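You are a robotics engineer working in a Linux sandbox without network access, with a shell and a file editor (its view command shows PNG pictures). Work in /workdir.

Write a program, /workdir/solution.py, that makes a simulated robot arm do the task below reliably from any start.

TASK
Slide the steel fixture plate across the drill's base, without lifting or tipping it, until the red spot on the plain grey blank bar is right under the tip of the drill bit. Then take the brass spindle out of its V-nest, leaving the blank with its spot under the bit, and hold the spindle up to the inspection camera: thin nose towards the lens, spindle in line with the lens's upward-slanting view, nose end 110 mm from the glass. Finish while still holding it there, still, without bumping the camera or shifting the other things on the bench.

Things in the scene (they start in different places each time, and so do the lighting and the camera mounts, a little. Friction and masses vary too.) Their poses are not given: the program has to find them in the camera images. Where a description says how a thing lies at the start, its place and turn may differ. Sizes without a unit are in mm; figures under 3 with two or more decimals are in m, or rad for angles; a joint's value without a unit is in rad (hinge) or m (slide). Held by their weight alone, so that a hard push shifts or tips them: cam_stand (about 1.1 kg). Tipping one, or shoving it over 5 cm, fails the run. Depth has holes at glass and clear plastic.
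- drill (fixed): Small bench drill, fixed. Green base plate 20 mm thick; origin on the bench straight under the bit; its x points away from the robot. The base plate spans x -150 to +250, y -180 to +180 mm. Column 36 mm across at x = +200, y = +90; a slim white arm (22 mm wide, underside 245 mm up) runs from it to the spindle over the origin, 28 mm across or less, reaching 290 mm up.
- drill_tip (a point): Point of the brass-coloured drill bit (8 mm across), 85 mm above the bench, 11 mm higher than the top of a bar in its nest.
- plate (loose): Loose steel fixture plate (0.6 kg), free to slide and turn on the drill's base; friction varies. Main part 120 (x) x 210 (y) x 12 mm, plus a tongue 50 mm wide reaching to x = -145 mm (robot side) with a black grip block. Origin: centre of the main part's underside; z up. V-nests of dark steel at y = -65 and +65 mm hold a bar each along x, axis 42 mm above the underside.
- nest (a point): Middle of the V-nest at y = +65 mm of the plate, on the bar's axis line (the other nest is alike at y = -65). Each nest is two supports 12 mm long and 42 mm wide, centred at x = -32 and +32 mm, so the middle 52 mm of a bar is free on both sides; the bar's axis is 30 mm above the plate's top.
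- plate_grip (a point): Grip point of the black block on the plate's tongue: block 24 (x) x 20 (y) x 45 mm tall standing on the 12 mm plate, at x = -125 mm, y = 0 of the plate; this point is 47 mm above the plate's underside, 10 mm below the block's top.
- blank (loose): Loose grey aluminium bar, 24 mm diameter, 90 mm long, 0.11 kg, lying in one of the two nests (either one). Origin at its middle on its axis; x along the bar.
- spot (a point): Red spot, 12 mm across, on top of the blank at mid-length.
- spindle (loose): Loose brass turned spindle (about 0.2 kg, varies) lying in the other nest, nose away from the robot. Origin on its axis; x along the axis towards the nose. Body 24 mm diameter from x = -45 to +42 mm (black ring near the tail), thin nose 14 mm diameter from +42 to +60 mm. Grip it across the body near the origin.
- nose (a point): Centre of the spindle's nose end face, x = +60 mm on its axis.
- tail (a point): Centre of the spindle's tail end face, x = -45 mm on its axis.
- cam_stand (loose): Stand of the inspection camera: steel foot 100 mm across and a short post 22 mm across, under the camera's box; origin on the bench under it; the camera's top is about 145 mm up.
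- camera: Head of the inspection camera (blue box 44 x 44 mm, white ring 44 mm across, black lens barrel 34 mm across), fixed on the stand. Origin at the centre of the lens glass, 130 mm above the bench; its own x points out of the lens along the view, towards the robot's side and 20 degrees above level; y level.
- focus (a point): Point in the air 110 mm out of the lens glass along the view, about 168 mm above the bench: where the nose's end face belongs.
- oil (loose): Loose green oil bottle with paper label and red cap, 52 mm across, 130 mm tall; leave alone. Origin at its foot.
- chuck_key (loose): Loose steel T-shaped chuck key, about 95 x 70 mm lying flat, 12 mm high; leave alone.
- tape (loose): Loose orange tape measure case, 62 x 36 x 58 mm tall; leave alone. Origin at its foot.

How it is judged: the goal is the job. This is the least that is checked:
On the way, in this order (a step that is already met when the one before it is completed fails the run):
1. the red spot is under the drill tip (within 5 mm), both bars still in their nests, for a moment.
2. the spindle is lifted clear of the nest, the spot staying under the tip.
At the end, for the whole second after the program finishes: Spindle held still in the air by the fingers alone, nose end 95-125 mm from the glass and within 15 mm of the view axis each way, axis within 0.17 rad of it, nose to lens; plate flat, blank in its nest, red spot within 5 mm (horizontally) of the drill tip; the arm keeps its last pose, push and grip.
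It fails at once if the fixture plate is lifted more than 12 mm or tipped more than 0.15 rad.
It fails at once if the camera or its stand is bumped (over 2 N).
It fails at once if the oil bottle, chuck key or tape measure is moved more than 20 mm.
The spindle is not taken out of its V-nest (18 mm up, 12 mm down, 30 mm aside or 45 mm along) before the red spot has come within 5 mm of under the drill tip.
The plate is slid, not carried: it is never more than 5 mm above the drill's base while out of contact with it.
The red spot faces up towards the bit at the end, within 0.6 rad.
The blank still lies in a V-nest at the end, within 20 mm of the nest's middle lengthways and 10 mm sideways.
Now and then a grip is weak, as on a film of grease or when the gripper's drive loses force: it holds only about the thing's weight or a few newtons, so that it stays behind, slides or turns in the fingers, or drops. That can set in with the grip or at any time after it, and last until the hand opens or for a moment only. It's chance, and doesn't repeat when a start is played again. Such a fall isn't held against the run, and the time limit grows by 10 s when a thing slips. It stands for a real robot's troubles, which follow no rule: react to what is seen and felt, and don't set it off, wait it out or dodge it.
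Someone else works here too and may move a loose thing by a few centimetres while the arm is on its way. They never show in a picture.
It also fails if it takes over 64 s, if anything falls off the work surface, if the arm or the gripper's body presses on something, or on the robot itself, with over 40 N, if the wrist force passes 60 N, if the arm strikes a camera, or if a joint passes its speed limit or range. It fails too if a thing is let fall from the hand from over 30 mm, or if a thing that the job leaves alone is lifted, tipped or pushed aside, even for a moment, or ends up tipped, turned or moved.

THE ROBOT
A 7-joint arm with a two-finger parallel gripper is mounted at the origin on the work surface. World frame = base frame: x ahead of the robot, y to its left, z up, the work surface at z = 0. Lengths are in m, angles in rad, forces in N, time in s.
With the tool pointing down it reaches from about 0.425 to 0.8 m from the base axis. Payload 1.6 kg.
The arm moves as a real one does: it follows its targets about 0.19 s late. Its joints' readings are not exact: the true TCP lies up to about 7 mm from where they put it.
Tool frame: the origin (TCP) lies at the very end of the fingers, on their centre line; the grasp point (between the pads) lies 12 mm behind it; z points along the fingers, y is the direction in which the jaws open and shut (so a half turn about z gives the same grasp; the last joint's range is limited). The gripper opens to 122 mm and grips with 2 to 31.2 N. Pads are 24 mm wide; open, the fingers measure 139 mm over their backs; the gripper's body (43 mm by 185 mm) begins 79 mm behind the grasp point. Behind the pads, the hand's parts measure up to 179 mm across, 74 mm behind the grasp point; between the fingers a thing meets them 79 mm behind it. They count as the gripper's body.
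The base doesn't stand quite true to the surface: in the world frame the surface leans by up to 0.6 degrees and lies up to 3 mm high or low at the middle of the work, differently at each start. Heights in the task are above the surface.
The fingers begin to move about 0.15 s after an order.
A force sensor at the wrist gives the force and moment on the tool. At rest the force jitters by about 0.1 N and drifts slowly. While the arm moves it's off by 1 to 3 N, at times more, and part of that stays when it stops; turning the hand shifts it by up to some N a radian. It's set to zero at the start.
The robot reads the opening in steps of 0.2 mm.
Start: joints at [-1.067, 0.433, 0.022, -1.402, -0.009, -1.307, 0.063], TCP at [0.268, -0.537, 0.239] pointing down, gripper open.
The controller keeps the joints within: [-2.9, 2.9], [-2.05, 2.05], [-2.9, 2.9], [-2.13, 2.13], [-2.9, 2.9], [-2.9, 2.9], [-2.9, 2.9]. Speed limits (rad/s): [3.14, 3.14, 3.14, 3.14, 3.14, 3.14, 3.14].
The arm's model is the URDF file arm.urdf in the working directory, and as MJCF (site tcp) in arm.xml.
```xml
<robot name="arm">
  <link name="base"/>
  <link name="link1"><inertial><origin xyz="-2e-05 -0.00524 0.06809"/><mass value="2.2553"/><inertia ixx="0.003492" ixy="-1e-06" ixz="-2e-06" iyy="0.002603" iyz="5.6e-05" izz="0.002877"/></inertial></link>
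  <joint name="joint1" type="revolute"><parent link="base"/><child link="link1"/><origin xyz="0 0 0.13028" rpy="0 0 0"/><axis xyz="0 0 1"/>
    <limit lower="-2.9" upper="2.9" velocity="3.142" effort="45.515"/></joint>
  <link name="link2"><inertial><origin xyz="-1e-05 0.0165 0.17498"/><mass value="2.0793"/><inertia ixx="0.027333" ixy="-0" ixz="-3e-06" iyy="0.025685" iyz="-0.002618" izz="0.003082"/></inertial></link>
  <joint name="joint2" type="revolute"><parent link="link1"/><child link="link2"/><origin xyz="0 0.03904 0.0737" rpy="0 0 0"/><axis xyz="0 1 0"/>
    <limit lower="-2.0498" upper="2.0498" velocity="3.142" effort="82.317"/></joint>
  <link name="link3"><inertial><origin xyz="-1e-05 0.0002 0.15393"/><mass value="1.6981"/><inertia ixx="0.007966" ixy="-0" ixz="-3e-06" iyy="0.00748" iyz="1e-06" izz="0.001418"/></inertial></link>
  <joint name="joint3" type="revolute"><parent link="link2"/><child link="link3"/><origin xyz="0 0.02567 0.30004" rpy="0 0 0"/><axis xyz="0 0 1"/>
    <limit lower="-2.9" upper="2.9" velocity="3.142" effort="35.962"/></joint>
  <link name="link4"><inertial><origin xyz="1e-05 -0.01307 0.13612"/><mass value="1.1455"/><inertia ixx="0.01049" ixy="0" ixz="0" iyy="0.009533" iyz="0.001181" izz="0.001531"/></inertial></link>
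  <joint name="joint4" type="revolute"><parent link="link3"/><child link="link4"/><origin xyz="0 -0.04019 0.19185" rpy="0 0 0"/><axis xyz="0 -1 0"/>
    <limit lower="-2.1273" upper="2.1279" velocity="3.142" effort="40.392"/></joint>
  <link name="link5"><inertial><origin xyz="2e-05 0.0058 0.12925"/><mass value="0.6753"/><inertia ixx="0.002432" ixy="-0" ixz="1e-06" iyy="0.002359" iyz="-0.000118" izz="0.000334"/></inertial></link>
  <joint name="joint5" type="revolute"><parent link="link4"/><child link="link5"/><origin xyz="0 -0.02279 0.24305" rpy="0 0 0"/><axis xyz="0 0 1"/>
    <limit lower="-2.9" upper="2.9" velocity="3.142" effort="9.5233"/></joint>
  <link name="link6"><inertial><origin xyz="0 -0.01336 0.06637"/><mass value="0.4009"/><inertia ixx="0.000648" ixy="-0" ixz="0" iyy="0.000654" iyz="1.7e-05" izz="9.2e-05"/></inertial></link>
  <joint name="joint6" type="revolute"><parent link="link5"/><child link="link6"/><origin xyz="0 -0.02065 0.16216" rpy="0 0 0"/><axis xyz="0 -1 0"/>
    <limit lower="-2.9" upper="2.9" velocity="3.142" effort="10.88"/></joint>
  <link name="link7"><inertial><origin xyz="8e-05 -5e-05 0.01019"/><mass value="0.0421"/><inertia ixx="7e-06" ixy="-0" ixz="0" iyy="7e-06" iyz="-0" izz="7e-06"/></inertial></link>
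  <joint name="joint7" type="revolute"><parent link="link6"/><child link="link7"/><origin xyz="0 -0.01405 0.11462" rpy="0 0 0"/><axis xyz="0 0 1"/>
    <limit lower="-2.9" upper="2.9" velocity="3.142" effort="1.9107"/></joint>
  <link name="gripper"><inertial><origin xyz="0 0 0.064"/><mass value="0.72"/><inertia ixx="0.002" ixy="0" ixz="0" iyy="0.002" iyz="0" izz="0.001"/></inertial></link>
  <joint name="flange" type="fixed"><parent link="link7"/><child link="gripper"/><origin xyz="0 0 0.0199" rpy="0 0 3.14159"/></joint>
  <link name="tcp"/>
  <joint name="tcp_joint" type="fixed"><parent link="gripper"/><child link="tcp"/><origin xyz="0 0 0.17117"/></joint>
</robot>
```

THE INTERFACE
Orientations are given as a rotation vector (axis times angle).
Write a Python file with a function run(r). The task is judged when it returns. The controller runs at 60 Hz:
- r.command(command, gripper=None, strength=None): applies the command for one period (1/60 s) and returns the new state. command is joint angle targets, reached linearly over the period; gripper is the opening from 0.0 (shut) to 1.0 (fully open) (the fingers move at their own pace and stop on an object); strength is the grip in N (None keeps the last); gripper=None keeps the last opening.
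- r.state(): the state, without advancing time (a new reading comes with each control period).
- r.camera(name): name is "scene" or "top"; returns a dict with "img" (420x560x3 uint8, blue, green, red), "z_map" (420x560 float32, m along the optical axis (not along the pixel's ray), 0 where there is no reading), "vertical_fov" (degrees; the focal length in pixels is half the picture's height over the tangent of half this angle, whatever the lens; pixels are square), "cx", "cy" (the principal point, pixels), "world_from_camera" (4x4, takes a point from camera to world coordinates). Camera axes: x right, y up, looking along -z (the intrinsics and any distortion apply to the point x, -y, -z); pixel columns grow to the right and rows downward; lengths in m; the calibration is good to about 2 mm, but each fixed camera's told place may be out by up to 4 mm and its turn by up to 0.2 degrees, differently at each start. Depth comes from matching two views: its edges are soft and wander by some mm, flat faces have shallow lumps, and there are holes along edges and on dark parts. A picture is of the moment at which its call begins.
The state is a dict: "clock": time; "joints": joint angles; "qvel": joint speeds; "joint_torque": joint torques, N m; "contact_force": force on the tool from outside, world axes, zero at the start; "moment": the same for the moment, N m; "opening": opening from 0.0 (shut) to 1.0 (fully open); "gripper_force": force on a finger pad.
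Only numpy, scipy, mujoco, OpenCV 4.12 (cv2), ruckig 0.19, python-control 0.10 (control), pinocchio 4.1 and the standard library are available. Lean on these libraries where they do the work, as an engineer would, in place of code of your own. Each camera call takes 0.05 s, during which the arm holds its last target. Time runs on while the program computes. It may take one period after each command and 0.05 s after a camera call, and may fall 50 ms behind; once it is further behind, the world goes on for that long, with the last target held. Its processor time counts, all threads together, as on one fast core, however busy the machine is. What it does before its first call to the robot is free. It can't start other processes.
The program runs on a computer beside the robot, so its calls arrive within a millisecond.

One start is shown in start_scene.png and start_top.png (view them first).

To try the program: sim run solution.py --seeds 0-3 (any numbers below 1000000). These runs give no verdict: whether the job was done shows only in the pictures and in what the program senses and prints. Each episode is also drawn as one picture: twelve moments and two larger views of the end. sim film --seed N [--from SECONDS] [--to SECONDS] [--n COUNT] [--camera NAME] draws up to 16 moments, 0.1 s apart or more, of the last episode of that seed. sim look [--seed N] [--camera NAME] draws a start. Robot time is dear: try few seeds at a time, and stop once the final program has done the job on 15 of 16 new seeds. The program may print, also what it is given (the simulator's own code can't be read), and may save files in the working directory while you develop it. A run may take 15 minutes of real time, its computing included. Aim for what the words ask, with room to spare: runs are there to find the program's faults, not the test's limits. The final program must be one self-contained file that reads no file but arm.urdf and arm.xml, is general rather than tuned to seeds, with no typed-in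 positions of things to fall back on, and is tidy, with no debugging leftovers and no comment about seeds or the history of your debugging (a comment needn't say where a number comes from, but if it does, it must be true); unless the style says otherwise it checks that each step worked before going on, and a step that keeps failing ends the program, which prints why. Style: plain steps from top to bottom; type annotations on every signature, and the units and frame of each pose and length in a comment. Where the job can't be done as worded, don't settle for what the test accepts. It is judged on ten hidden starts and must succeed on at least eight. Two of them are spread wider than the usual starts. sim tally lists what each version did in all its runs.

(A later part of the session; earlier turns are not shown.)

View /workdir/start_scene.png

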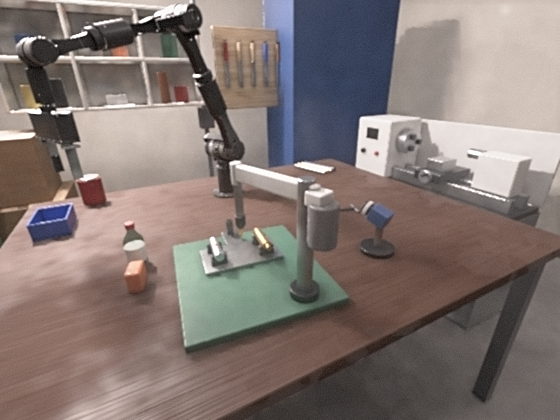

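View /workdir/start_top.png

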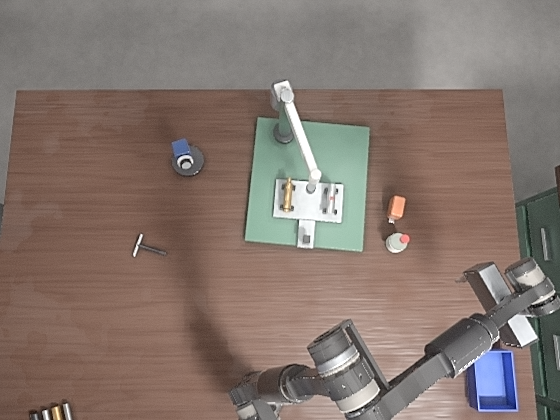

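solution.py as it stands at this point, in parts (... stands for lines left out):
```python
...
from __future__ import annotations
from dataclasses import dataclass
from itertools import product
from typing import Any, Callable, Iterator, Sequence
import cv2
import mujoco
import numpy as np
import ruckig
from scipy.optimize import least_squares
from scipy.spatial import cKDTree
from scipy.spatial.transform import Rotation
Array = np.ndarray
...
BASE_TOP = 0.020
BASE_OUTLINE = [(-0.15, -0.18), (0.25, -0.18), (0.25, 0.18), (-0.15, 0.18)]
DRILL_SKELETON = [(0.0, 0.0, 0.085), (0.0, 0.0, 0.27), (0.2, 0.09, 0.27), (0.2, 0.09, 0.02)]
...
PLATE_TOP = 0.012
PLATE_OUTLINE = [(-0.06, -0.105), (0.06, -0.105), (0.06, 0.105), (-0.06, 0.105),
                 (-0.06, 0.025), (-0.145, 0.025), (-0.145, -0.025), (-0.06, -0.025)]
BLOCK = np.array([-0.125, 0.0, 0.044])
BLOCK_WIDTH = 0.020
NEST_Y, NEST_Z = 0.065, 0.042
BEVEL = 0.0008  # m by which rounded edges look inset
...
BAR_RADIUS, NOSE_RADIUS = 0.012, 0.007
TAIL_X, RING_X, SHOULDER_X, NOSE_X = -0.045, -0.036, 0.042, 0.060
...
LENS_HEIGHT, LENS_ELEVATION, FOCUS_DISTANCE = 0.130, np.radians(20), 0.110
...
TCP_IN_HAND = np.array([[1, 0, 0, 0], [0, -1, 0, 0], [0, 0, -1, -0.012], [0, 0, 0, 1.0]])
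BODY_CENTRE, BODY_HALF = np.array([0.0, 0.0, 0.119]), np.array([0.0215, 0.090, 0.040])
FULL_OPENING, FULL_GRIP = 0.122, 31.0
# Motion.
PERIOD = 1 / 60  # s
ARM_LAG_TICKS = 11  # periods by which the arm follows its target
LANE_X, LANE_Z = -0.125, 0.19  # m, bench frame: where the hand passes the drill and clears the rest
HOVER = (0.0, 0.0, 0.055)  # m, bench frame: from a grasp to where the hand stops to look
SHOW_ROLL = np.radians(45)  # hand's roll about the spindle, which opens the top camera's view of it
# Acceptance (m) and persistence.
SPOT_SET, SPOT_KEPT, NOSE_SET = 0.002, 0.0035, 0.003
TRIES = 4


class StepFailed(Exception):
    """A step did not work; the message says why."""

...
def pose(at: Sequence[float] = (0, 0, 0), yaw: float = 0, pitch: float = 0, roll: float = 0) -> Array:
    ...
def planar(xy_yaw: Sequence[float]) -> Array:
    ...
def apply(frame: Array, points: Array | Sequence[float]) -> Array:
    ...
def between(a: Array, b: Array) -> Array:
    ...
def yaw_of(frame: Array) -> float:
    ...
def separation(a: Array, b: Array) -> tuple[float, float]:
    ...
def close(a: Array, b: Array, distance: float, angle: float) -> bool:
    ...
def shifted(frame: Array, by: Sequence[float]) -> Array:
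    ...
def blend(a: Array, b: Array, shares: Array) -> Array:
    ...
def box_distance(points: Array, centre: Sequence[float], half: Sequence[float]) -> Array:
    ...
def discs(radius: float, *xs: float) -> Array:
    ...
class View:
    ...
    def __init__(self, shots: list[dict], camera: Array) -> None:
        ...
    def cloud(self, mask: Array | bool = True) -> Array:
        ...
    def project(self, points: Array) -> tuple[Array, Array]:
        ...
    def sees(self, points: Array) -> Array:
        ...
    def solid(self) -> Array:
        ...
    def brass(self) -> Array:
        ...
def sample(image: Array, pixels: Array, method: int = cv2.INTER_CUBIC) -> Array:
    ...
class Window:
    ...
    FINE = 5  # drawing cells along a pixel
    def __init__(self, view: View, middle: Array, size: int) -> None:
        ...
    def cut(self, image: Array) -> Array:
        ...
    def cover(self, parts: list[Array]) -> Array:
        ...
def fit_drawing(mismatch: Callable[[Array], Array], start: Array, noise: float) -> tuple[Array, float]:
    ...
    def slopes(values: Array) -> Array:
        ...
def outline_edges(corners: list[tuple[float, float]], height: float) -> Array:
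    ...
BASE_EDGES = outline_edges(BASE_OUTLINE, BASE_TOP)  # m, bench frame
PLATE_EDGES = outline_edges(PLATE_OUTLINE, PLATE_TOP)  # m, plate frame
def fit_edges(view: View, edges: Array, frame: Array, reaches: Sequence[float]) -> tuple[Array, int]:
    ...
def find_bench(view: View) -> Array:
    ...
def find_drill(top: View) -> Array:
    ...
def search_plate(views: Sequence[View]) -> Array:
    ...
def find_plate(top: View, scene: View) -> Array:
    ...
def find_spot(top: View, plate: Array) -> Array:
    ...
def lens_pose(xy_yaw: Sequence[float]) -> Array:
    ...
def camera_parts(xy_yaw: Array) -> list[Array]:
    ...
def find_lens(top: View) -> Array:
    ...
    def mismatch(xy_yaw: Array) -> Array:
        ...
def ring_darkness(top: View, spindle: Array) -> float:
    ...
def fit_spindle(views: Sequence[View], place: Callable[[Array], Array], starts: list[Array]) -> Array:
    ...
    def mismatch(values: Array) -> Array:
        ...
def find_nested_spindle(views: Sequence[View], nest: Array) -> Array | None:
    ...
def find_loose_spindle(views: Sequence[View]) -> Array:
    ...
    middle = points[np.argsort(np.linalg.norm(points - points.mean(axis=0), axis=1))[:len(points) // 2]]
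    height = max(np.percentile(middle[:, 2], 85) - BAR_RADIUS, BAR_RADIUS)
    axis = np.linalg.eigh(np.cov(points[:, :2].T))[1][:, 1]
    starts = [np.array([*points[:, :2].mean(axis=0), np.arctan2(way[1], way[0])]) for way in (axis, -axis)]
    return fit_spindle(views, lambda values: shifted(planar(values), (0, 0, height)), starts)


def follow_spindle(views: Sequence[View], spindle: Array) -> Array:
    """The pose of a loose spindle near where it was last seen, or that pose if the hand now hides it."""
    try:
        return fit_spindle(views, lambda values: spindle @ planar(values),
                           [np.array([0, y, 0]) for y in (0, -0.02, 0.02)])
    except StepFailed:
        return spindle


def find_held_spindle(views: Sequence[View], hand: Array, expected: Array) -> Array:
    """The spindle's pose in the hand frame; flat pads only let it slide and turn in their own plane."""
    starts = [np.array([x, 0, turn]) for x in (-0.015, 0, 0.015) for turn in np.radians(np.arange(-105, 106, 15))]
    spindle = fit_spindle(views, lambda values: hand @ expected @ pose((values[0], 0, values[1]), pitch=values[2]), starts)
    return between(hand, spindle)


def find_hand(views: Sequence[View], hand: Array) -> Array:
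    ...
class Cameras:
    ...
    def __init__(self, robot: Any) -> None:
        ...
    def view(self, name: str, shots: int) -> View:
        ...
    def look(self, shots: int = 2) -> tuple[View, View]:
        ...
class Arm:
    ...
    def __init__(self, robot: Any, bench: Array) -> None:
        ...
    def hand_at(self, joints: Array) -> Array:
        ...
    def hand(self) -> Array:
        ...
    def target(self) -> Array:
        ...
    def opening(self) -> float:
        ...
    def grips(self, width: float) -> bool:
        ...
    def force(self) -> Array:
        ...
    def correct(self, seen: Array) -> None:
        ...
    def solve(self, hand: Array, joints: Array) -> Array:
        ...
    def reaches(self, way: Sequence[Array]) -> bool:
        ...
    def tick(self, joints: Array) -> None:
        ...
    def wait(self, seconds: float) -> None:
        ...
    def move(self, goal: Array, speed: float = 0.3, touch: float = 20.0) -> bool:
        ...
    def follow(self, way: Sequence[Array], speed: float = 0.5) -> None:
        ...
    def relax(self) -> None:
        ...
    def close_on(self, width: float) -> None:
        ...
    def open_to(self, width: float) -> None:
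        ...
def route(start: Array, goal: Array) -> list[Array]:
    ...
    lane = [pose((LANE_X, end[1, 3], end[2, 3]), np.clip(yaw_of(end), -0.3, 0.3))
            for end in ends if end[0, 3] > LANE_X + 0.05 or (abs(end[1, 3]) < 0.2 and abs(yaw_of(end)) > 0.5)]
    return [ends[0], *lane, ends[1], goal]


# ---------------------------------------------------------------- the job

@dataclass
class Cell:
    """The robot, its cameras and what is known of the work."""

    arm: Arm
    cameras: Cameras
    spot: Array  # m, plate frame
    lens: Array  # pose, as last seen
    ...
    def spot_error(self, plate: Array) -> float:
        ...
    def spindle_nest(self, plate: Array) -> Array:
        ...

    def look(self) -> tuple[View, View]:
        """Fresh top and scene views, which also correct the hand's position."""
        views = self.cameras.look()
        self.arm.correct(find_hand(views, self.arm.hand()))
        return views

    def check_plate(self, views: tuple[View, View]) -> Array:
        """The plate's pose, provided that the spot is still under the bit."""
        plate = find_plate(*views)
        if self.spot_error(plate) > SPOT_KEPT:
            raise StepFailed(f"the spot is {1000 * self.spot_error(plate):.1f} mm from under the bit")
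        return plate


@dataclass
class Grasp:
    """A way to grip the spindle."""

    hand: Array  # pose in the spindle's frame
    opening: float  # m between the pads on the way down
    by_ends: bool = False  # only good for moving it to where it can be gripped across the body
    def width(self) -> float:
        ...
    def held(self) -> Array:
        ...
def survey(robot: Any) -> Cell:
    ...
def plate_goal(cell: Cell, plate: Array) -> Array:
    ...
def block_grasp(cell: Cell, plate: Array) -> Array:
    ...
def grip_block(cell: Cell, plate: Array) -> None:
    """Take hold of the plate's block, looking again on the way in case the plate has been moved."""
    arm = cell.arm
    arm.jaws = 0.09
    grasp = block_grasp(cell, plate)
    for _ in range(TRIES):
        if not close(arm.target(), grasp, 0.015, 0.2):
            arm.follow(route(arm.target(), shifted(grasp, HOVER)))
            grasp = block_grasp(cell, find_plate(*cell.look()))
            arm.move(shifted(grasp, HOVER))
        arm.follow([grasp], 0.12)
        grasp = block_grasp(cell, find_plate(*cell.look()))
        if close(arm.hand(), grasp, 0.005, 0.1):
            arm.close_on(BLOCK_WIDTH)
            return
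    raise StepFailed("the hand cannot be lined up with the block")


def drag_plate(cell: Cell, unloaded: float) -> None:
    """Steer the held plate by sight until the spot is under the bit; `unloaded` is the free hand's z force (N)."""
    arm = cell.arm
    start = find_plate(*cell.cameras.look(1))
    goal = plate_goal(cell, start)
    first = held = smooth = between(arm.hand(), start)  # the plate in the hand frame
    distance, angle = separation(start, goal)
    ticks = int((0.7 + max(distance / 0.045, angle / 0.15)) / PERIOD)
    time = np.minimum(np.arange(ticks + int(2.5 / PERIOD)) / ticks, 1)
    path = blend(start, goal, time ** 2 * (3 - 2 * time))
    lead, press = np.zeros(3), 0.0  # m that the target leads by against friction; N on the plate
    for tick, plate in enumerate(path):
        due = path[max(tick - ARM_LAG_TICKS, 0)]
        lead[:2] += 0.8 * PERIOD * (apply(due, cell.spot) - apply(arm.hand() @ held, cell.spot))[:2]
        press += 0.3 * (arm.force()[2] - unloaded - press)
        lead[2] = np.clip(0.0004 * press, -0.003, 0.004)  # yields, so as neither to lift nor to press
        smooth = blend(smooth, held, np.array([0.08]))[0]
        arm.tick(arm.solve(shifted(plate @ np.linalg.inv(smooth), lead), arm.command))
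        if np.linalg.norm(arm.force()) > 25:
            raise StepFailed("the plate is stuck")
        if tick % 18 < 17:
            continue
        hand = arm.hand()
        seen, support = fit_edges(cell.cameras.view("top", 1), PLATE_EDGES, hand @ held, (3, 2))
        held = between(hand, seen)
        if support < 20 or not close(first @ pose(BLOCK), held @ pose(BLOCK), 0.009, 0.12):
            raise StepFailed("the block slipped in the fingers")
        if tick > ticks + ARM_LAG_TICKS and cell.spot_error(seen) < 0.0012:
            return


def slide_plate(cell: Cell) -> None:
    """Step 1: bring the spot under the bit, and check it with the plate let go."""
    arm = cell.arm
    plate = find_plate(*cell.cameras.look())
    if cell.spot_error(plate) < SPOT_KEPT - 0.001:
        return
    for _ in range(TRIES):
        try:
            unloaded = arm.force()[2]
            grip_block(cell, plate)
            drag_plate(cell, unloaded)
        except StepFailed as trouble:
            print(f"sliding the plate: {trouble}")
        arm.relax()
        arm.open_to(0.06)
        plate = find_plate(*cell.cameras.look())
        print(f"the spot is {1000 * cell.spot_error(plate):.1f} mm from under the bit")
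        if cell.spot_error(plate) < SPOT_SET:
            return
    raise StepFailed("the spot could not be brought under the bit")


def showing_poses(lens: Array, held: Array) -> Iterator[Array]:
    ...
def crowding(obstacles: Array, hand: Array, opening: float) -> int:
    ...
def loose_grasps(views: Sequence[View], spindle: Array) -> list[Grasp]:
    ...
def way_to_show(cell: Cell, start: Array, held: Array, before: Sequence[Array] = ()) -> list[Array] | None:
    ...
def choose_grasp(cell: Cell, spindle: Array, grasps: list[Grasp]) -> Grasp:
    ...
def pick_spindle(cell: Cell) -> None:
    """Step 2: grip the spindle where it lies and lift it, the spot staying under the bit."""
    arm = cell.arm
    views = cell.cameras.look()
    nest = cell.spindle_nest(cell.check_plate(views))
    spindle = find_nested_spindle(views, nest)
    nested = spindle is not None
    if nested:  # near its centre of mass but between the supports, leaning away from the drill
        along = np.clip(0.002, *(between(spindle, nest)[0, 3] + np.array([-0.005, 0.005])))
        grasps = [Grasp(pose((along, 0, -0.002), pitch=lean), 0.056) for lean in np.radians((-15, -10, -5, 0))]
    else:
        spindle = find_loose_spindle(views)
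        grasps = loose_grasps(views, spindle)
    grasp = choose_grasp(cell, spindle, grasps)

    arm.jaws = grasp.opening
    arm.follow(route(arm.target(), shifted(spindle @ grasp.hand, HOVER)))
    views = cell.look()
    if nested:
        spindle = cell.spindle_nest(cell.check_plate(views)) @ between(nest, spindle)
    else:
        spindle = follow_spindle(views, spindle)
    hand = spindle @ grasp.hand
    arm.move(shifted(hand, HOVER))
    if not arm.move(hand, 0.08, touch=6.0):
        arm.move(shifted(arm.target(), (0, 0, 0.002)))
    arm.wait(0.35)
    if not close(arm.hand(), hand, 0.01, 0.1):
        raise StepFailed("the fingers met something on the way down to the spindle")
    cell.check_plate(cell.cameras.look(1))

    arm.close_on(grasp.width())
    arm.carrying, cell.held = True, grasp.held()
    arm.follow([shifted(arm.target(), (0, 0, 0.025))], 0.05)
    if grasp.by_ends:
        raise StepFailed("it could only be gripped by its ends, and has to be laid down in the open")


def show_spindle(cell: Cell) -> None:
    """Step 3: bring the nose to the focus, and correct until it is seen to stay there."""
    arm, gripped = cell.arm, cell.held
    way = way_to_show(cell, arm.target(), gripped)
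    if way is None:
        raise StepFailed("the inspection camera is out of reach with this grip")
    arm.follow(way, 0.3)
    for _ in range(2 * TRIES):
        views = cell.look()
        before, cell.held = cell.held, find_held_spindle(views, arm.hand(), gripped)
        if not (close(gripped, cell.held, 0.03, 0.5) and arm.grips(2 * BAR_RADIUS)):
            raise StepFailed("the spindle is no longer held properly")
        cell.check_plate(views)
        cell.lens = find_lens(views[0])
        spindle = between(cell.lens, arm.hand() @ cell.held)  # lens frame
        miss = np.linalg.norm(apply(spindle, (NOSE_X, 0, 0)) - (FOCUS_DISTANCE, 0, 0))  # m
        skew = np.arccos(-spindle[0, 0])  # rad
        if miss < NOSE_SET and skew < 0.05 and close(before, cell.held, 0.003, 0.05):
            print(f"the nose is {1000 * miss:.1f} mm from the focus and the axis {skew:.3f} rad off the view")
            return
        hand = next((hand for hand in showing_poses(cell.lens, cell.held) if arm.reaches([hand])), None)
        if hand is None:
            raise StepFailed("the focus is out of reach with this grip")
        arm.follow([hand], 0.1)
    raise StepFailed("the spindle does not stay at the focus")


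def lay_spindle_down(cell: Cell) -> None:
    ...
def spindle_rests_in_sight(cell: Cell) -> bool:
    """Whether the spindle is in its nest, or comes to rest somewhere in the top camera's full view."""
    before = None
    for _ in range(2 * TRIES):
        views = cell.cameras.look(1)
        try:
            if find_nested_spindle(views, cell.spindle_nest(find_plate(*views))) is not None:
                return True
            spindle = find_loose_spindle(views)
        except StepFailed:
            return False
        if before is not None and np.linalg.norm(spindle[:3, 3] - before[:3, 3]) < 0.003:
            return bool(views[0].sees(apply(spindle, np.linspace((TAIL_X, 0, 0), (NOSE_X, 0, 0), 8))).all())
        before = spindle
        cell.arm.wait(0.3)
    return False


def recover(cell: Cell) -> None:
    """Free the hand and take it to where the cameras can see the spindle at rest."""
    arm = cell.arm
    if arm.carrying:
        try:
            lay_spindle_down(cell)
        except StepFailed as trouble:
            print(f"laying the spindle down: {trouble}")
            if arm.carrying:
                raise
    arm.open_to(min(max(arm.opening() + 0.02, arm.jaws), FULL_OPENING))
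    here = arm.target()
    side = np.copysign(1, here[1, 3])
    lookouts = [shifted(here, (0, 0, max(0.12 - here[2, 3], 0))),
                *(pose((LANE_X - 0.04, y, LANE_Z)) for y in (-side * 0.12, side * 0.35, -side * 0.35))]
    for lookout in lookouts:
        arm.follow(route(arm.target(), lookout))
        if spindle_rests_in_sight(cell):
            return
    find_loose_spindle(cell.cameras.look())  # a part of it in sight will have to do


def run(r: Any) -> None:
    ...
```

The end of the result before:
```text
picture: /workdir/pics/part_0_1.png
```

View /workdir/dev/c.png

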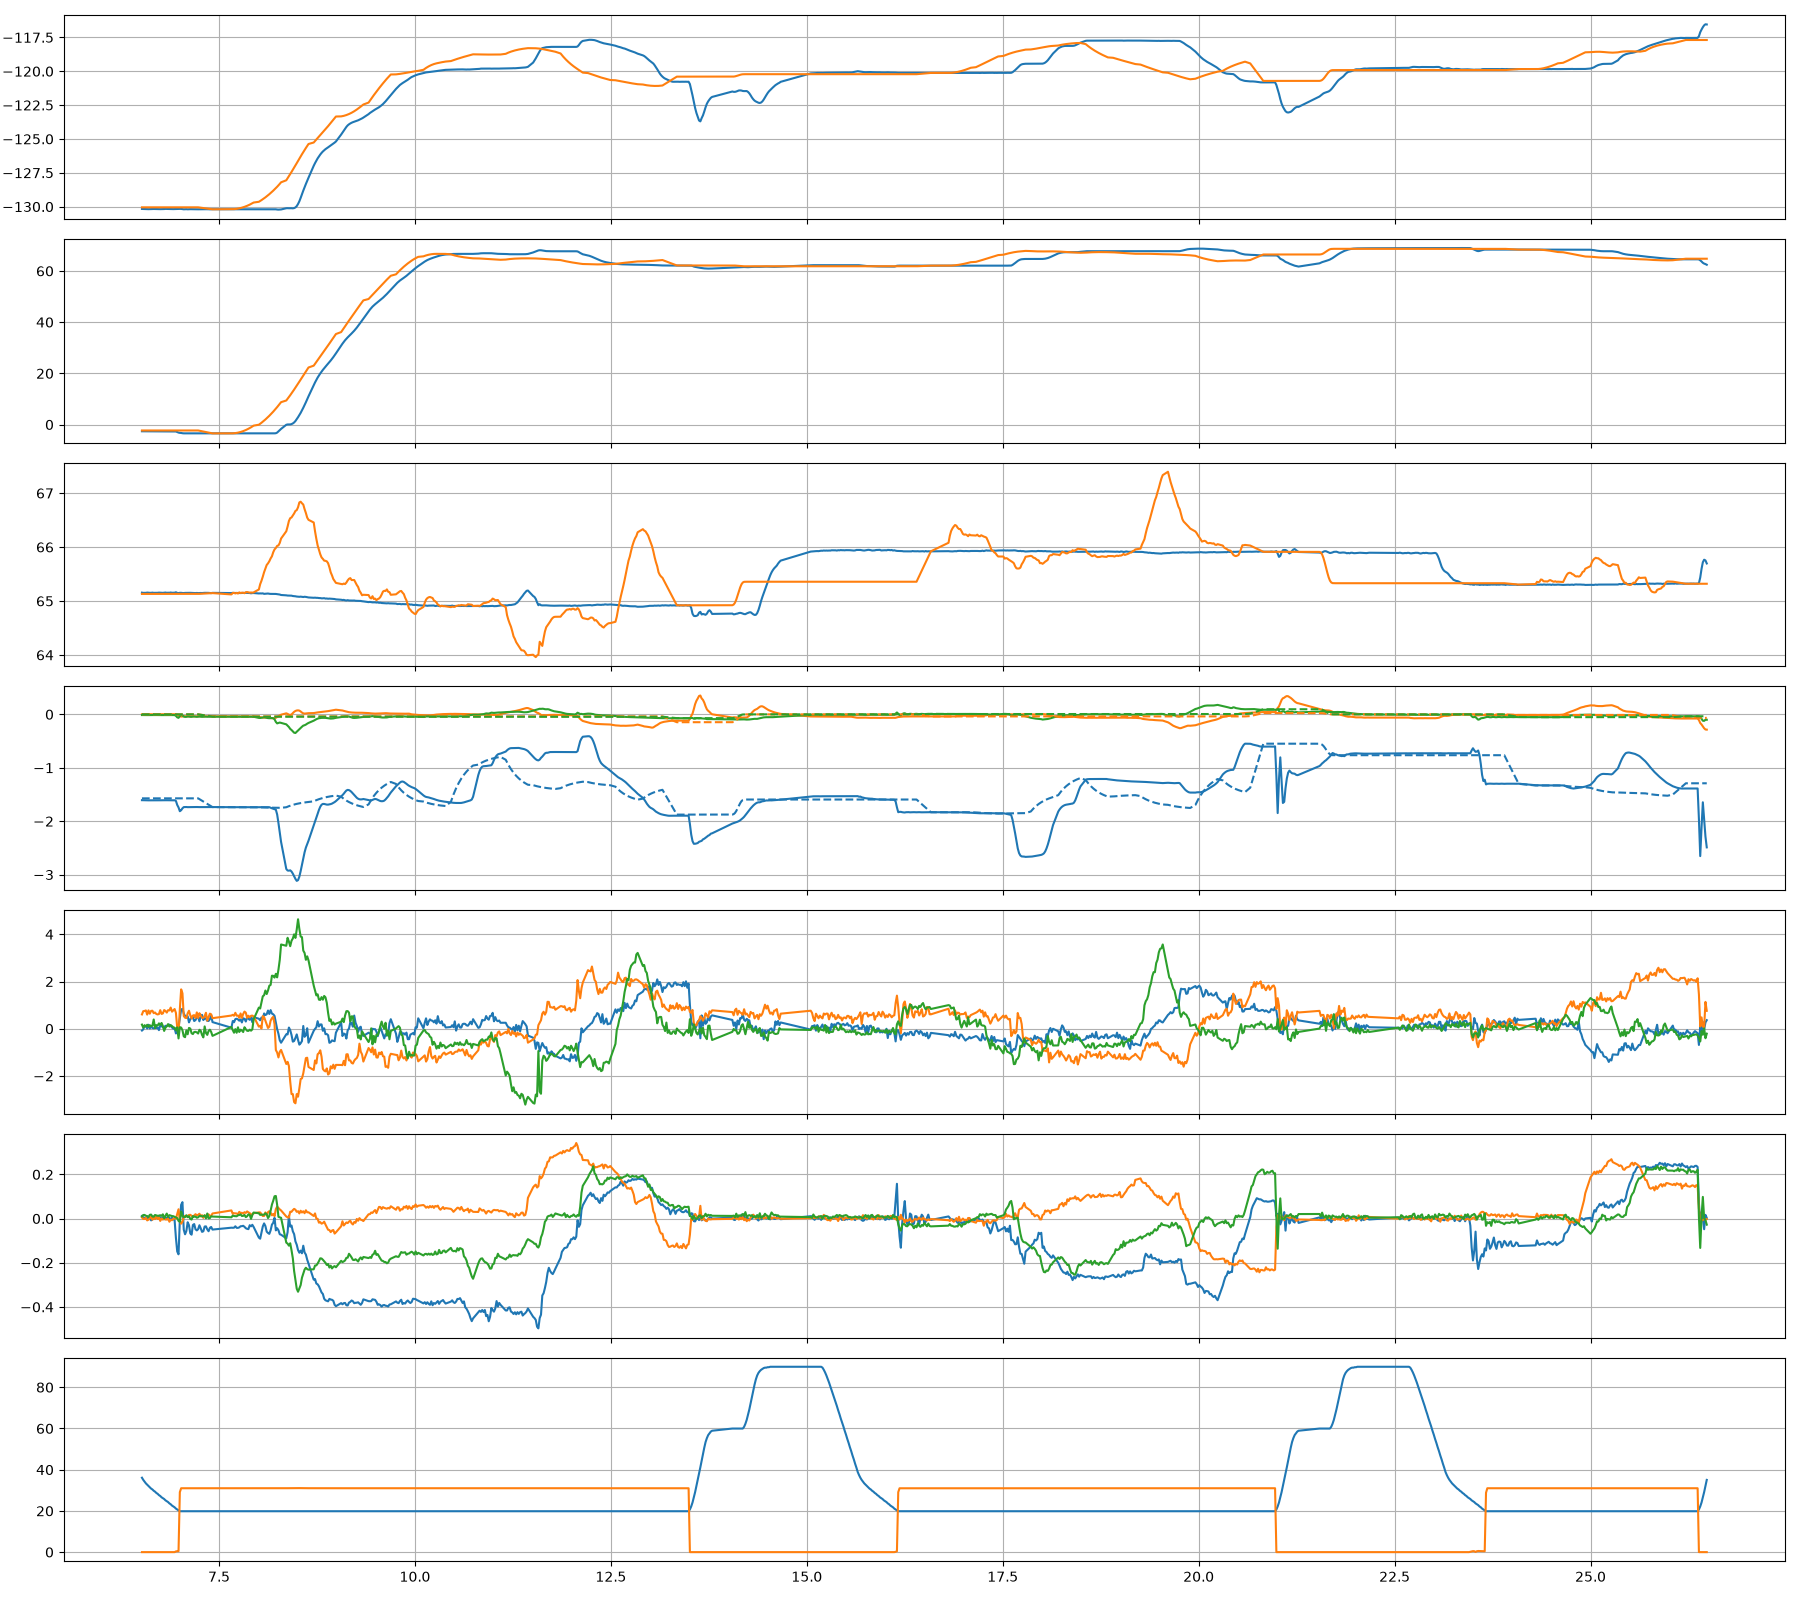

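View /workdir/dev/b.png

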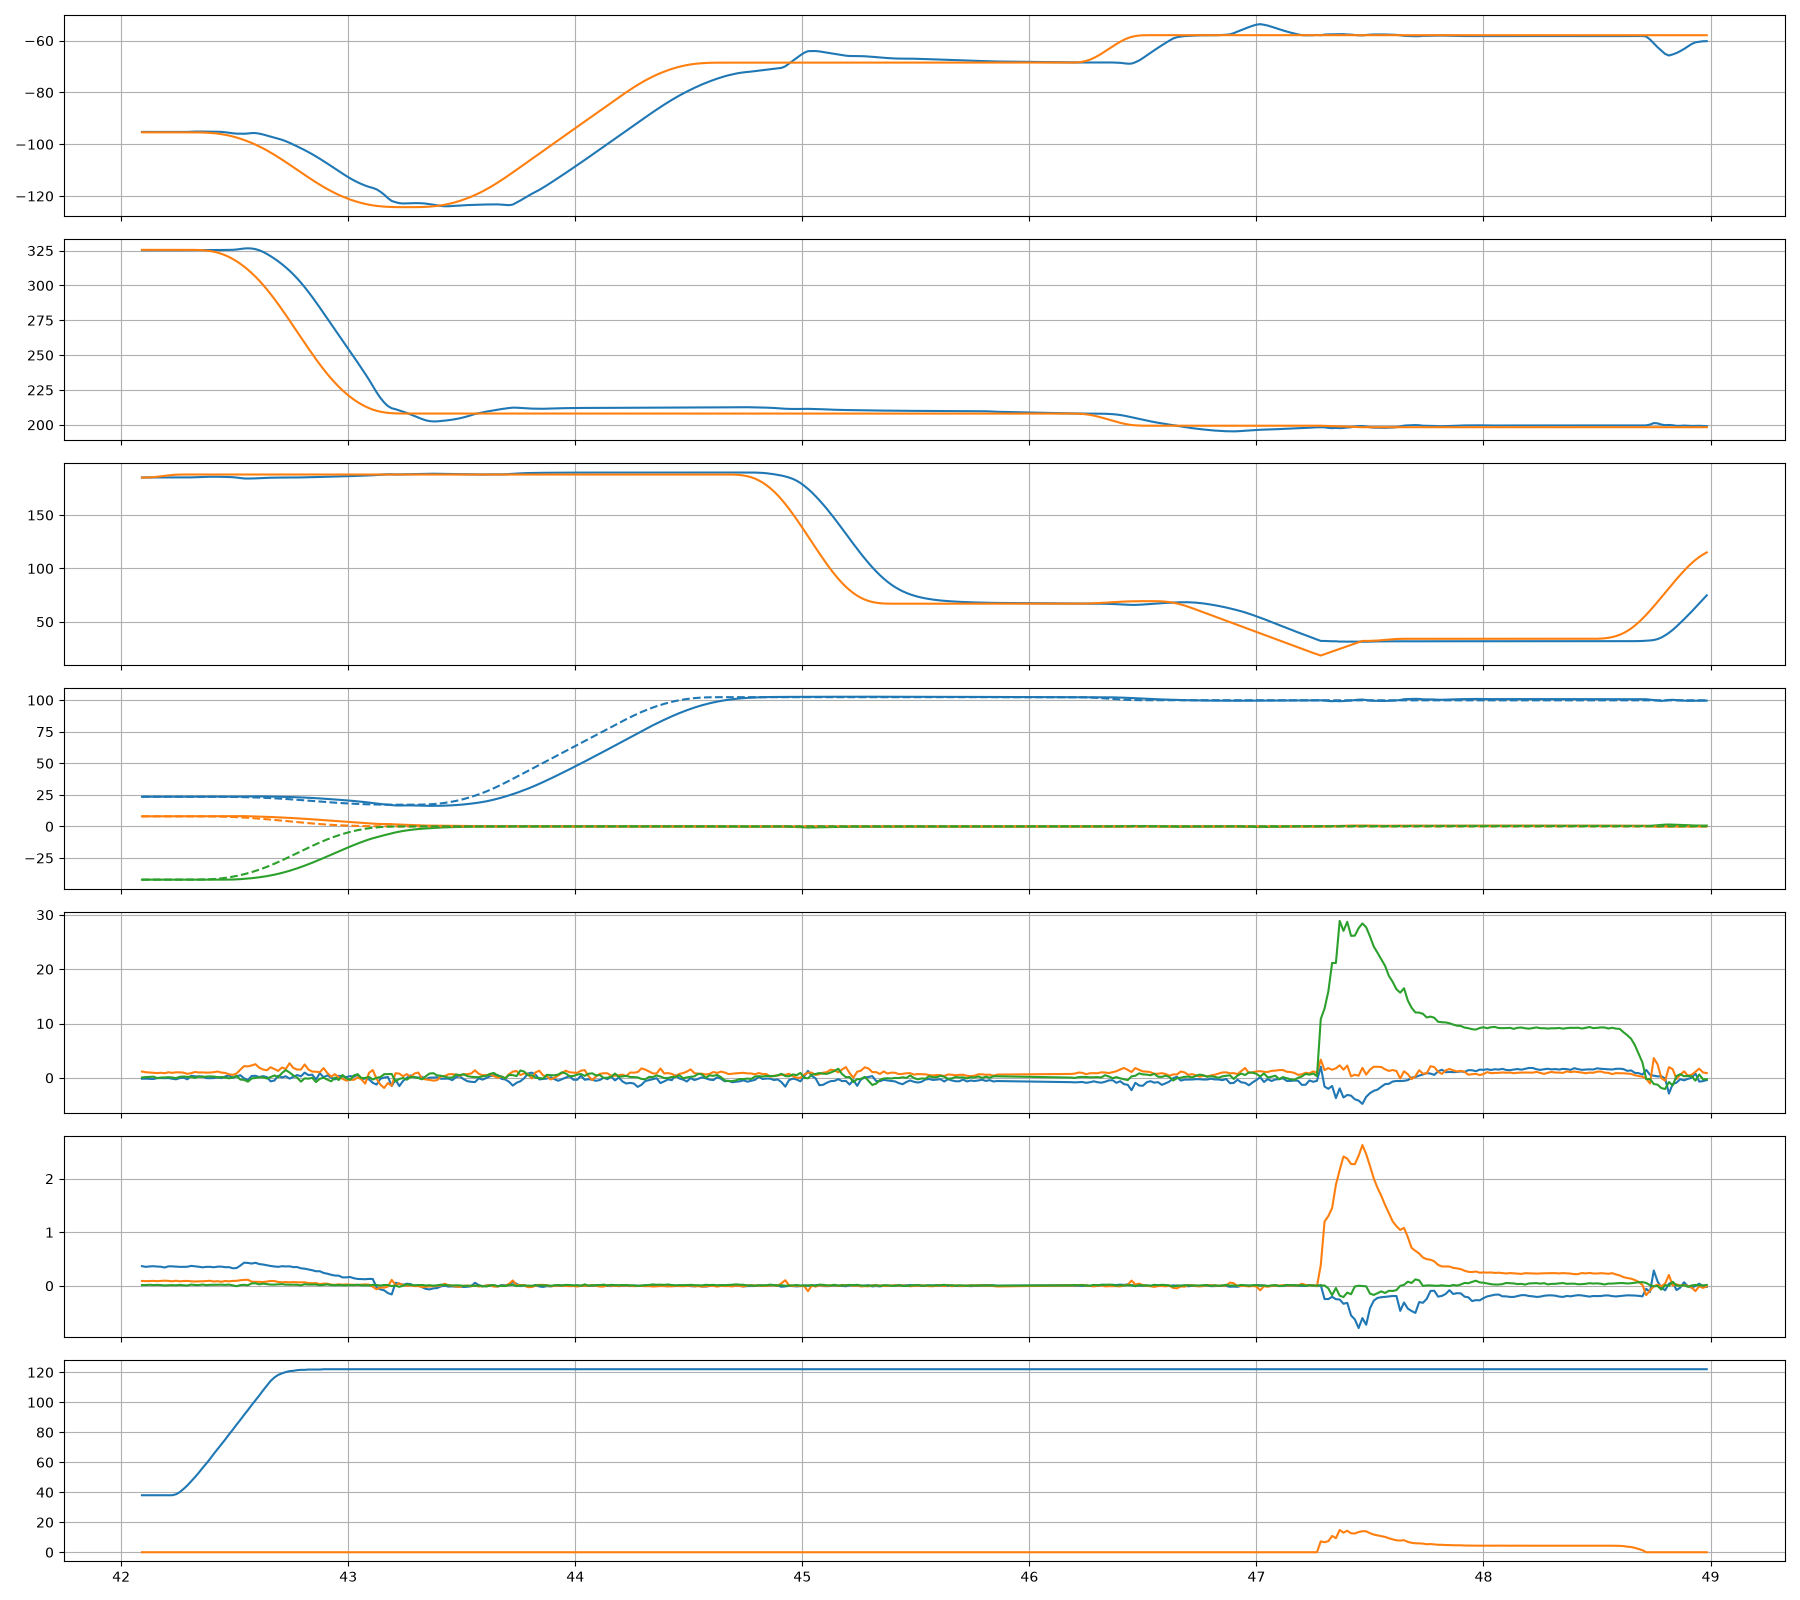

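```bash
cd /workdir; python - <<'E'
s=open('solution.py').read()
def rep(a,b):
    global s
    assert s.count(a)==1,a;s=s.replace(a,b)
def between_(a,b,new):
    global s
    i=s.index(a);j=s.index(b,i) if b else len(s);s=s[:i]+new+s[j:]
between_('def follow_spindle','def find_held_spindle','')
between_('def drag_plate','def slide_plate','''def drag_plate(cell: Cell, unloaded: float) -> None:
    """Steer the held plate by sight until the spot is under the bit; `unloaded` is the free hand's z force (N)."""
    arm = cell.arm
    start = cell.plate(cell.cameras.look(1))
    goal = plate_goal(cell, start)
    first = held = between(arm.hand(), start)  # the plate's pose in the hand frame
    distance, angle = separation(start, goal)
    ticks = int((0.7 + max(distance / 0.045, angle / 0.15)) / PERIOD)
    time = np.minimum(np.arange(ticks + int(3.0 / PERIOD)) / ticks, 1)
    path = blend(start, goal, time ** 2 * (3 - 2 * time))
    creep = np.zeros(3)  # m, hand frame: how far the spot has shifted since the grip
    lead = np.zeros(3)  # m: how far the target leads against friction, and yields upwards
    press = 0.0  # N on the plate
    for tick, plate in enumerate(path):
        due = path[max(tick - ARM_LAG_TICKS, 0)]
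        lead[:2] += 0.8 * PERIOD * (apply(due, cell.spot) - apply(arm.hand() @ held, cell.spot))[:2]
        press += 0.3 * (arm.force()[2] - unloaded - press)
        lead[2] = np.clip(0.0004 * press, -0.003, 0.004)
        creep += 0.08 * (apply(held, cell.spot) - apply(first, cell.spot) - creep)
        arm.tick(arm.solve(shifted(plate @ np.linalg.inv(shifted(first, creep)), lead), arm.command))
        if np.linalg.norm(arm.force()) > 25:
            raise StepFailed("the plate is stuck")
        if (tick + 1) % 15:
            continue
        hand = arm.hand()
        expected = pose((*(hand @ held)[:2, 3], BASE_TOP), yaw_of(hand @ held))
        seen, support = fit_edges(cell.cameras.view("top", 1), PLATE_EDGES, expected, (3, 2))
        held = between(hand, seen)
        if support < 20 or not close(first @ pose(BLOCK), held @ pose(BLOCK), 0.009, 0.12):
            raise StepFailed("the block slipped in the fingers")
        overtime = (tick - ticks - ARM_LAG_TICKS) * PERIOD  # s
        if overtime > 0 and cell.spot_error(seen) < min(0.0012 + 0.0006 * overtime, SPOT_SET):
            return


''')
between_('    def check_plate','@dataclass\nclass Grasp','''    def plate(self, views: tuple[View, View]) -> Array:
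        """The plate's pose, provided that the blank is still in its nest."""
        plate = find_plate(*views)
        pixels, depth = views[0].project(apply(plate, self.spot + [(x, 0, 0) for x in (-0.02, -0.016, -0.012)]))
        if np.all(sample(views[0].depth, pixels[None], cv2.INTER_NEAREST) > depth + 0.02):
            raise StepFailed("the blank has left its nest")
        return plate

    def aligned_plate(self, views: tuple[View, View]) -> Array:
        """The plate's pose, provided that the spot is still under the bit."""
        plate = self.plate(views)
        if self.spot_error(plate) > SPOT_KEPT:
            raise StepFailed(f"the spot is {1000 * self.spot_error(plate):.1f} mm from under the bit")
        return plate


''')
s=s.replace("cell.check_plate(","cell.aligned_plate(")
s=s.replace("find_plate(*cell.look())","cell.plate(cell.look())").replace("find_plate(*cell.cameras.look())","cell.plate(cell.cameras.look())")
rep("SPOT_SET, SPOT_KEPT, NOSE_SET = 0.002, 0.0035, 0.003","SPOT_SET, SPOT_KEPT, NOSE_SET = 0.0022, 0.0035, 0.003")
rep("< SPOT_KEPT - 0.001:","< SPOT_SET:")
rep('''    views = cell.look()
    if nested:
        spindle = cell.spindle_nest(cell.aligned_plate(views)) @ between(nest, spindle)
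    else:
        spindle = follow_spindle(views, spindle)
''','''    plate = cell.aligned_plate(cell.look())
    if nested:
        spindle = cell.spindle_nest(plate) @ between(nest, spindle)
''')
rep("arm.move(hand, 0.08, touch=6.0)","arm.move(hand, 0.05, touch=6.0)")
between_('        if before is not None and np.linalg.norm(spindle','        before = spindle','''        if not views[0].sees(apply(spindle, np.linspace((TAIL_X, 0, 0), (NOSE_X, 0, 0), 8))).all():
            return False
        if before is not None and np.linalg.norm(spindle[:3, 3] - before[:3, 3]) < 0.003:
            return True
''')
open('solution.py','w').write(s)
E
cat > dev/reach.py <<'E'
import sys;sys.path.insert(0,'.')
from solution import *
class R:
    def state(s):return dict(joints=np.array([-1.067,0.433,0.022,-1.402,-0.009,-1.307,0.063]))
g=np.random.default_rng(0);bad=0
def go(a,way):
    ok=a.reaches(way)
    for w in way:
        for h in blend(a.target(),w,np.linspace(.05,1,20)):a.command=a.solve(h,a.command)
    return ok
for i in range(150):
    B=planar((g.uniform(.54,.67),g.uniform(-.22,.05),g.uniform(-.3,.3)));a=Arm(R(),B)
    lens=between(B,lens_pose((g.uniform(.57,.72),g.uniform(.2,.42),np.pi+g.uniform(-.1,.65))))
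    c=Cell(a,None,np.array([0,g.choice([-.065,.065]),.054]),lens,np.eye(4));P=pose((g.uniform(-.045,.03),g.uniform(-.03,.03),.02),g.uniform(-.25,.25))
    try:
        st='block';gr=block_grasp(c,P);assert go(a,route(a.target(),shifted(gr,HOVER))+[gr]);G=plate_goal(c,P);assert go(a,[G@between(P,gr)])
        st='pick';n=c.spindle_nest(G);k=choose_grasp(c,n,[Grasp(pose((0,0,-.002),pitch=l),.056) for l in np.radians((-15,-10,-5,0))]);h=n@k.hand
        assert go(a,route(a.target(),shifted(h,HOVER))+[h]);st='show';assert go(a,way_to_show(c,h,k.held()))
        st='lay';assert go(a,route(a.target(),pose((-.07,np.sign(c.spot[1])*.125,.034))))
        for y in(.12,-.35,.35,-.12): st=f'look{y}';assert go(a,route(a.target(),pose((LANE_X-.04,y,LANE_Z))))
    except(StepFailed,AssertionError) as e: bad+=1;print(st,e,B[:2,3].round(2),round(yaw_of(B),2),c.spot[1])
print(bad)
E
python dev/reach.py
```

```text
look0.35  [ 0.57 -0.15] 0.23 -0.065
look0.35  [ 0.56 -0.11] 0.25 -0.065
look0.35  [ 0.54 -0.18] 0.23 -0.065
look0.12  [ 0.55 -0.17] 0.27 0.065
look0.35  [ 0.59 -0.17] 0.26 0.065
look0.12  [ 0.54 -0.1 ] 0.16 -0.065
look0.35  [ 0.58 -0.18] 0.3 -0.065
look0.35  [ 0.55 -0.18] 0.18 0.065
look0.35  [ 0.54 -0.18] 0.2 0.065
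look0.12  [ 0.55 -0.05] 0.2 0.065
look0.35  [ 0.58 -0.13] 0.28 -0.065
look0.35  [ 0.59 -0.21] 0.29 -0.065
look0.35  [ 0.58 -0.22] 0.26 0.065
look0.12  [ 0.54 -0.02] 0.17 -0.065
14
```

```bash
cd /workdir; python - <<'E'
s=open('solution.py').read()
def rep(a,b):
    global s
    assert s.count(a)==1,a;s=s.replace(a,b)
rep("pose((LANE_X - 0.04, y, LANE_Z))","pose((LANE_X - 0.02, y, LANE_Z + 0.04))")
rep('''        arm.follow(route(arm.target(), lookout))
        if spindle_rests_in_sight(cell):
            return
''','''        way = route(arm.target(), lookout)
        if arm.reaches(way):
            arm.follow(way)
            if spindle_rests_in_sight(cell):
                return
''')
open('solution.py','w').write(s)
E
(cat solution.py dev/wrap.txt dev/inj.txt; echo "INJECT['show_spindle']=_drop_at(3.6);_filter(lambda g:g.by_ends)") > dev/w.py; sim run dev/w.py --seeds 1
cat solution.py dev/wrap.txt > dev/w.py; sim run dev/w.py --seeds 10-15
```

```text
seed 1: ran (66.15 s, 6.55 s of it while the program computed)
  peaks (forces smoothed over 0.04 s; joint_speed as a share of its limit): {'wrist_N': 5.46, 'joint_speed': 0.55}
  printed:
    [0.0-1.0] survey (array([ 594.2, -154.1,   -1.7,   -0.4,    0.5,    0.2]), array([  0.3, -65. ,  54. ]))
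    [1.3-7.4] grip_block 
    [7.4-10.6] drag_plate 
    the spot is 0.7 mm from under the bit
    [11.5-19.8] pick_spindle 
    [23.3-23.5] find_held_spindle [ 0.5  0.  -2.6  0.  19.2  0. ]
    handling the spindle: the spindle slipped out of the fingers
    [25.4-25.5] find_loose_spindle [-71.1 204.3  12.1  16.2   0.    0. ]
    [26.1-26.2] find_loose_spindle [-71.  204.3  12.   16.    0.    0. ]
    [24.2-26.2] recover 
    [26.8-26.9] find_loose_spindle [-70.9 204.3  12.   16.    0.    0. ]
    grasps 164
    handling the spindle: it could only be gripped by its ends, and has to be laid down in the open
    [35.3-42.8] lay_spindle_down 
    [44.7-44.8] find_loose_spindle [ -80.3 -120.7   30.   -89.3    0.     0. ]
    [47.7-47.8] find_loose_spindle [ -75.  -121.4   30.5  -90.1    0.     0. ]
    [48.4-48.5] find_loose_spindle [ -75.1 -121.3   30.4  -90.2    0.     0. ]
    [35.3-48.5] recover 
    [49.1-49.2] find_loose_spindle [ -75.1 -121.3   30.8  -90.1    0.     0. ]
    grasps 266
    [48.8-57.6] pick_spindle 
    [62.8-62.9] find_held_spindle [-3.3  0.  -1.3  0.   1.6  0. ]
    [64.2-64.3] find_held_spindle [-2.3 -0.  -2.  -0.   2.3  0. ]
    the nose is 2.5 mm from the focus and the axis 0.008 rad off the view
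    [57.6-64.5] show_spindle ('spot', 0.6, array([ 0.7,  0.7,  0. , -1.5, -0.6, -1.6,  0.5]), 'offset', array([0.9, 1.7, 2.3]))
    done
    tag 5942
seed 1 drawn, picture: /workdir/pics/film_22_1.png
1 run
seed 10: ran (26.9 s, 2.65 s of it while the program computed)
  peaks (forces smoothed over 0.04 s; joint_speed as a share of its limit): {'wrist_N': 3.54, 'joint_speed': 0.31}
  printed:
    [0.0-1.1] survey (array([ 545.8, -188.8,   -1.3,  -18.3,    0.5,    0.2]), array([-0.9, 65. , 54. ]))
    [1.3-7.4] grip_block 
    [7.4-10.0] drag_plate 
    the spot is 0.4 mm from under the bit
    [10.9-19.2] pick_spindle 
    [23.7-23.8] find_held_spindle [-1.6 -0.   2.7  0.  16.9 -0. ]
    [25.0-25.1] find_held_spindle [-1.8 -0.   3.   0.  16.9 -0. ]
    the nose is 0.9 mm from the focus and the axis 0.001 rad off the view
    [19.2-25.4] show_spindle ('spot', 0.1, array([ 0.8,  0.6,  0.1, -1.5, -0.6, -1.5,  0.6]), 'offset', array([ 8.5, -3.2,  2.7]))
    done
    tag 5458
seed 11: ran (26.66 s, 2.56 s of it while the program computed)
  peaks (forces smoothed over 0.04 s; joint_speed as a share of its limit): {'wrist_N': 3.62, 'joint_speed': 0.38}
  printed:
    [0.0-1.1] survey (array([576.7, -45.5,  -4.8, -10.1,  -0.1,  -0.2]), array([  2.8, -65. ,  54. ]))
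    [1.3-7.8] grip_block 
    [7.8-10.4] drag_plate 
    the spot is 0.5 mm from under the bit
    [11.2-19.5] pick_spindle 
    [23.5-23.6] find_held_spindle [-4.  -0.   2.8 -0.  16.4 -0. ]
    [24.8-24.9] find_held_spindle [-4.3  0.   2.3  0.  16.3  0. ]
    the nose is 0.7 mm from the focus and the axis 0.003 rad off the view
    [19.5-25.1] show_spindle ('spot', 0.4, array([ 1. ,  0.5,  0.1, -1.7, -0.7, -1.4,  0.6]), 'offset', array([ 1.1, -2.2,  0.1]))
    done
    tag 5767
seed 12: ran (27.02 s, 2.66 s of it while the program computed)
  peaks (forces smoothed over 0.04 s; joint_speed as a share of its limit): {'wrist_N': 4.46, 'joint_speed': 0.35}
  printed:
    [0.0-1.1] survey (array([ 555.2, -137.6,    0.9,   -7.2,   -0.5,   -0.1]), array([-0.1, 65. , 54. ]))
    [1.3-7.5] grip_block 
    [7.5-10.1] drag_plate 
    the spot is 0.4 mm from under the bit
    [11.0-19.2] pick_spindle 
    [23.9-23.9] find_held_spindle [-1.4 -0.   2.3  0.  15.6  0. ]
    [25.2-25.3] find_held_spindle [-0.4  0.   1.9  0.  16.2  0. ]
    the nose is 1.6 mm from the focus and the axis 0.012 rad off the view
    [19.2-25.5] show_spindle ('spot', 0.5, array([ 1. ,  0.6,  0.1, -1.5, -0.5, -1.6,  0.7]), 'offset', array([ 6.7, -1.8,  1.9]))
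    done
    tag 5552
seed 13: ran (59.58 s, 7.67 s of it while the program computed)
  peaks (forces smoothed over 0.04 s; joint_speed as a share of its limit): {'wrist_N': 3.75, 'joint_speed': 0.35}; upsets: ['cam_stand was moved 32 mm at 13.8 s']
  printed:
    [0.0-1.1] survey (array([616.9, -17.2,  -0.4,   1. ,   0.2,   0.1]), array([  3., -65.,  54.]))
    [1.3-7.8] grip_block 
    [7.8-10.4] drag_plate 
    the spot is 0.4 mm from under the bit
    [11.3-19.6] pick_spindle 
    [23.4-23.5] find_held_spindle [ 3.6 -0.   1.5  0.  10.1  0. ]
    [24.9-25.0] find_held_spindle [ 0.9  0.   1.3  0.  14.3 -0. ]
    [26.4-26.5] find_held_spindle [ 5.8  0.   3.1  0.  10.5  0. ]
    [27.8-27.9] find_held_spindle [ 2.9 -0.   1.1  0.  14.7  0. ]
    [29.2-29.3] find_held_spindle [ 3.8  0.   3.1  0.  11.1  0. ]
    [30.7-30.8] find_held_spindle [ 1.5 -0.   1.6 -0.  15.1  0. ]
    [32.1-32.2] find_held_spindle [ 5.4 -0.   1.7 -0.  11.6 -0. ]
    [33.5-33.5] find_held_spindle [ 0.5 -0.   1.4 -0.  14.9  0. ]
    handling the spindle: the spindle does not stay at the focus
    [34.6-39.8] lay_spindle_down 
    [41.6-41.7] find_loose_spindle [ -79.4 -126.8   31.5  178.7    0.     0. ]
    [44.6-44.7] find_loose_spindle [ -75.8 -127.7   31.7   -0.6    0.     0. ]
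    [45.3-45.4] find_loose_spindle [ -76.1 -127.7   31.4   -0.7    0.     0. ]
    [34.6-45.4] recover 
    [46.0-46.1] find_loose_spindle [ -75.2 -127.7   31.4   -0.5    0.     0. ]
    [45.6-53.2] pick_spindle 
    [56.3-56.4] find_held_spindle [ 0.7 -0.  -0.1  0.   0.1 -0. ]
    [57.6-57.7] find_held_spindle [0.6 0.  0.4 0.  1.1 0. ]
    the nose is 0.9 mm from the focus and the axis 0.016 rad off the view
    [53.2-58.0] show_spindle ('spot', 0.4, array([ 0.8,  0.5,  0. , -1.8, -0.6, -1.5,  0.5]), 'offset', array([ 7.2, -2.2,  1.3]))
    done
    tag 6169
seed 14: ran (28.22 s, 2.56 s of it while the program computed)
  peaks (forces smoothed over 0.04 s; joint_speed as a share of its limit): {'wrist_N': 3.75, 'joint_speed': 0.35}
  printed:
    [0.0-1.0] survey (array([581.3, -38.7,   6. ,   4.2,  -0.2,  -0.3]), array([-2.8, 65. , 54. ]))
    [1.3-7.7] grip_block 
    [7.7-10.8] drag_plate 
    the spot is 0.2 mm from under the bit
    [11.7-20.0] pick_spindle 
    [25.0-25.1] find_held_spindle [-0.8  0.   2.3 -0.  12.4 -0. ]
    [26.4-26.5] find_held_spindle [-1.4 -0.   3.  -0.  11.4 -0. ]
    the nose is 1.3 mm from the focus and the axis 0.019 rad off the view
    [20.0-26.7] show_spindle ('spot', 0.4, array([ 0.7,  0.4,  0. , -1.9, -0.8, -1.2,  0.4]), 'offset', array([ 0.2, -1.5,  5.7]))
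    done
    tag 5812
seed 15: ran (26.3 s, 2.55 s of it while the program computed)
  peaks (forces smoothed over 0.04 s; joint_speed as a share of its limit): {'wrist_N': 5.87, 'joint_speed': 0.37}
  printed:
    [0.0-1.0] survey (array([ 539. , -115.8,   -4.3,  -17.6,    0.2,    0.5]), array([ 2.2, 65. , 54. ]))
    [1.2-7.4] grip_block 
    [7.4-10.0] drag_plate 
    the spot is 0.3 mm from under the bit
    [10.9-19.2] pick_spindle 
    [23.1-23.2] find_held_spindle [-0.2  0.   2.1 -0.  13.8  0. ]
    [24.4-24.5] find_held_spindle [-1.5 -0.   2.3 -0.  14.9 -0. ]
    the nose is 1.1 mm from the focus and the axis 0.021 rad off the view
    [19.2-24.7] show_spindle ('spot', 0.8, array([ 0.8,  0.4,  0.1, -1.9, -0.7, -1.3,  0.6]), 'offset', array([4.3, 0.3, 1.6]))
    done
    tag 5389
seed 10 drawn, picture: /workdir/pics/film_28_10.png
seed 11 drawn, picture: /workdir/pics/film_28_11.png
seed 12 drawn, picture: /workdir/pics/film_28_12.png
seed 13 drawn, picture: /workdir/pics/film_28_13.png
seed 14 drawn, picture: /workdir/pics/film_28_14.png
seed 15 drawn, picture: /workdir/pics/film_28_15.png
6 run
```

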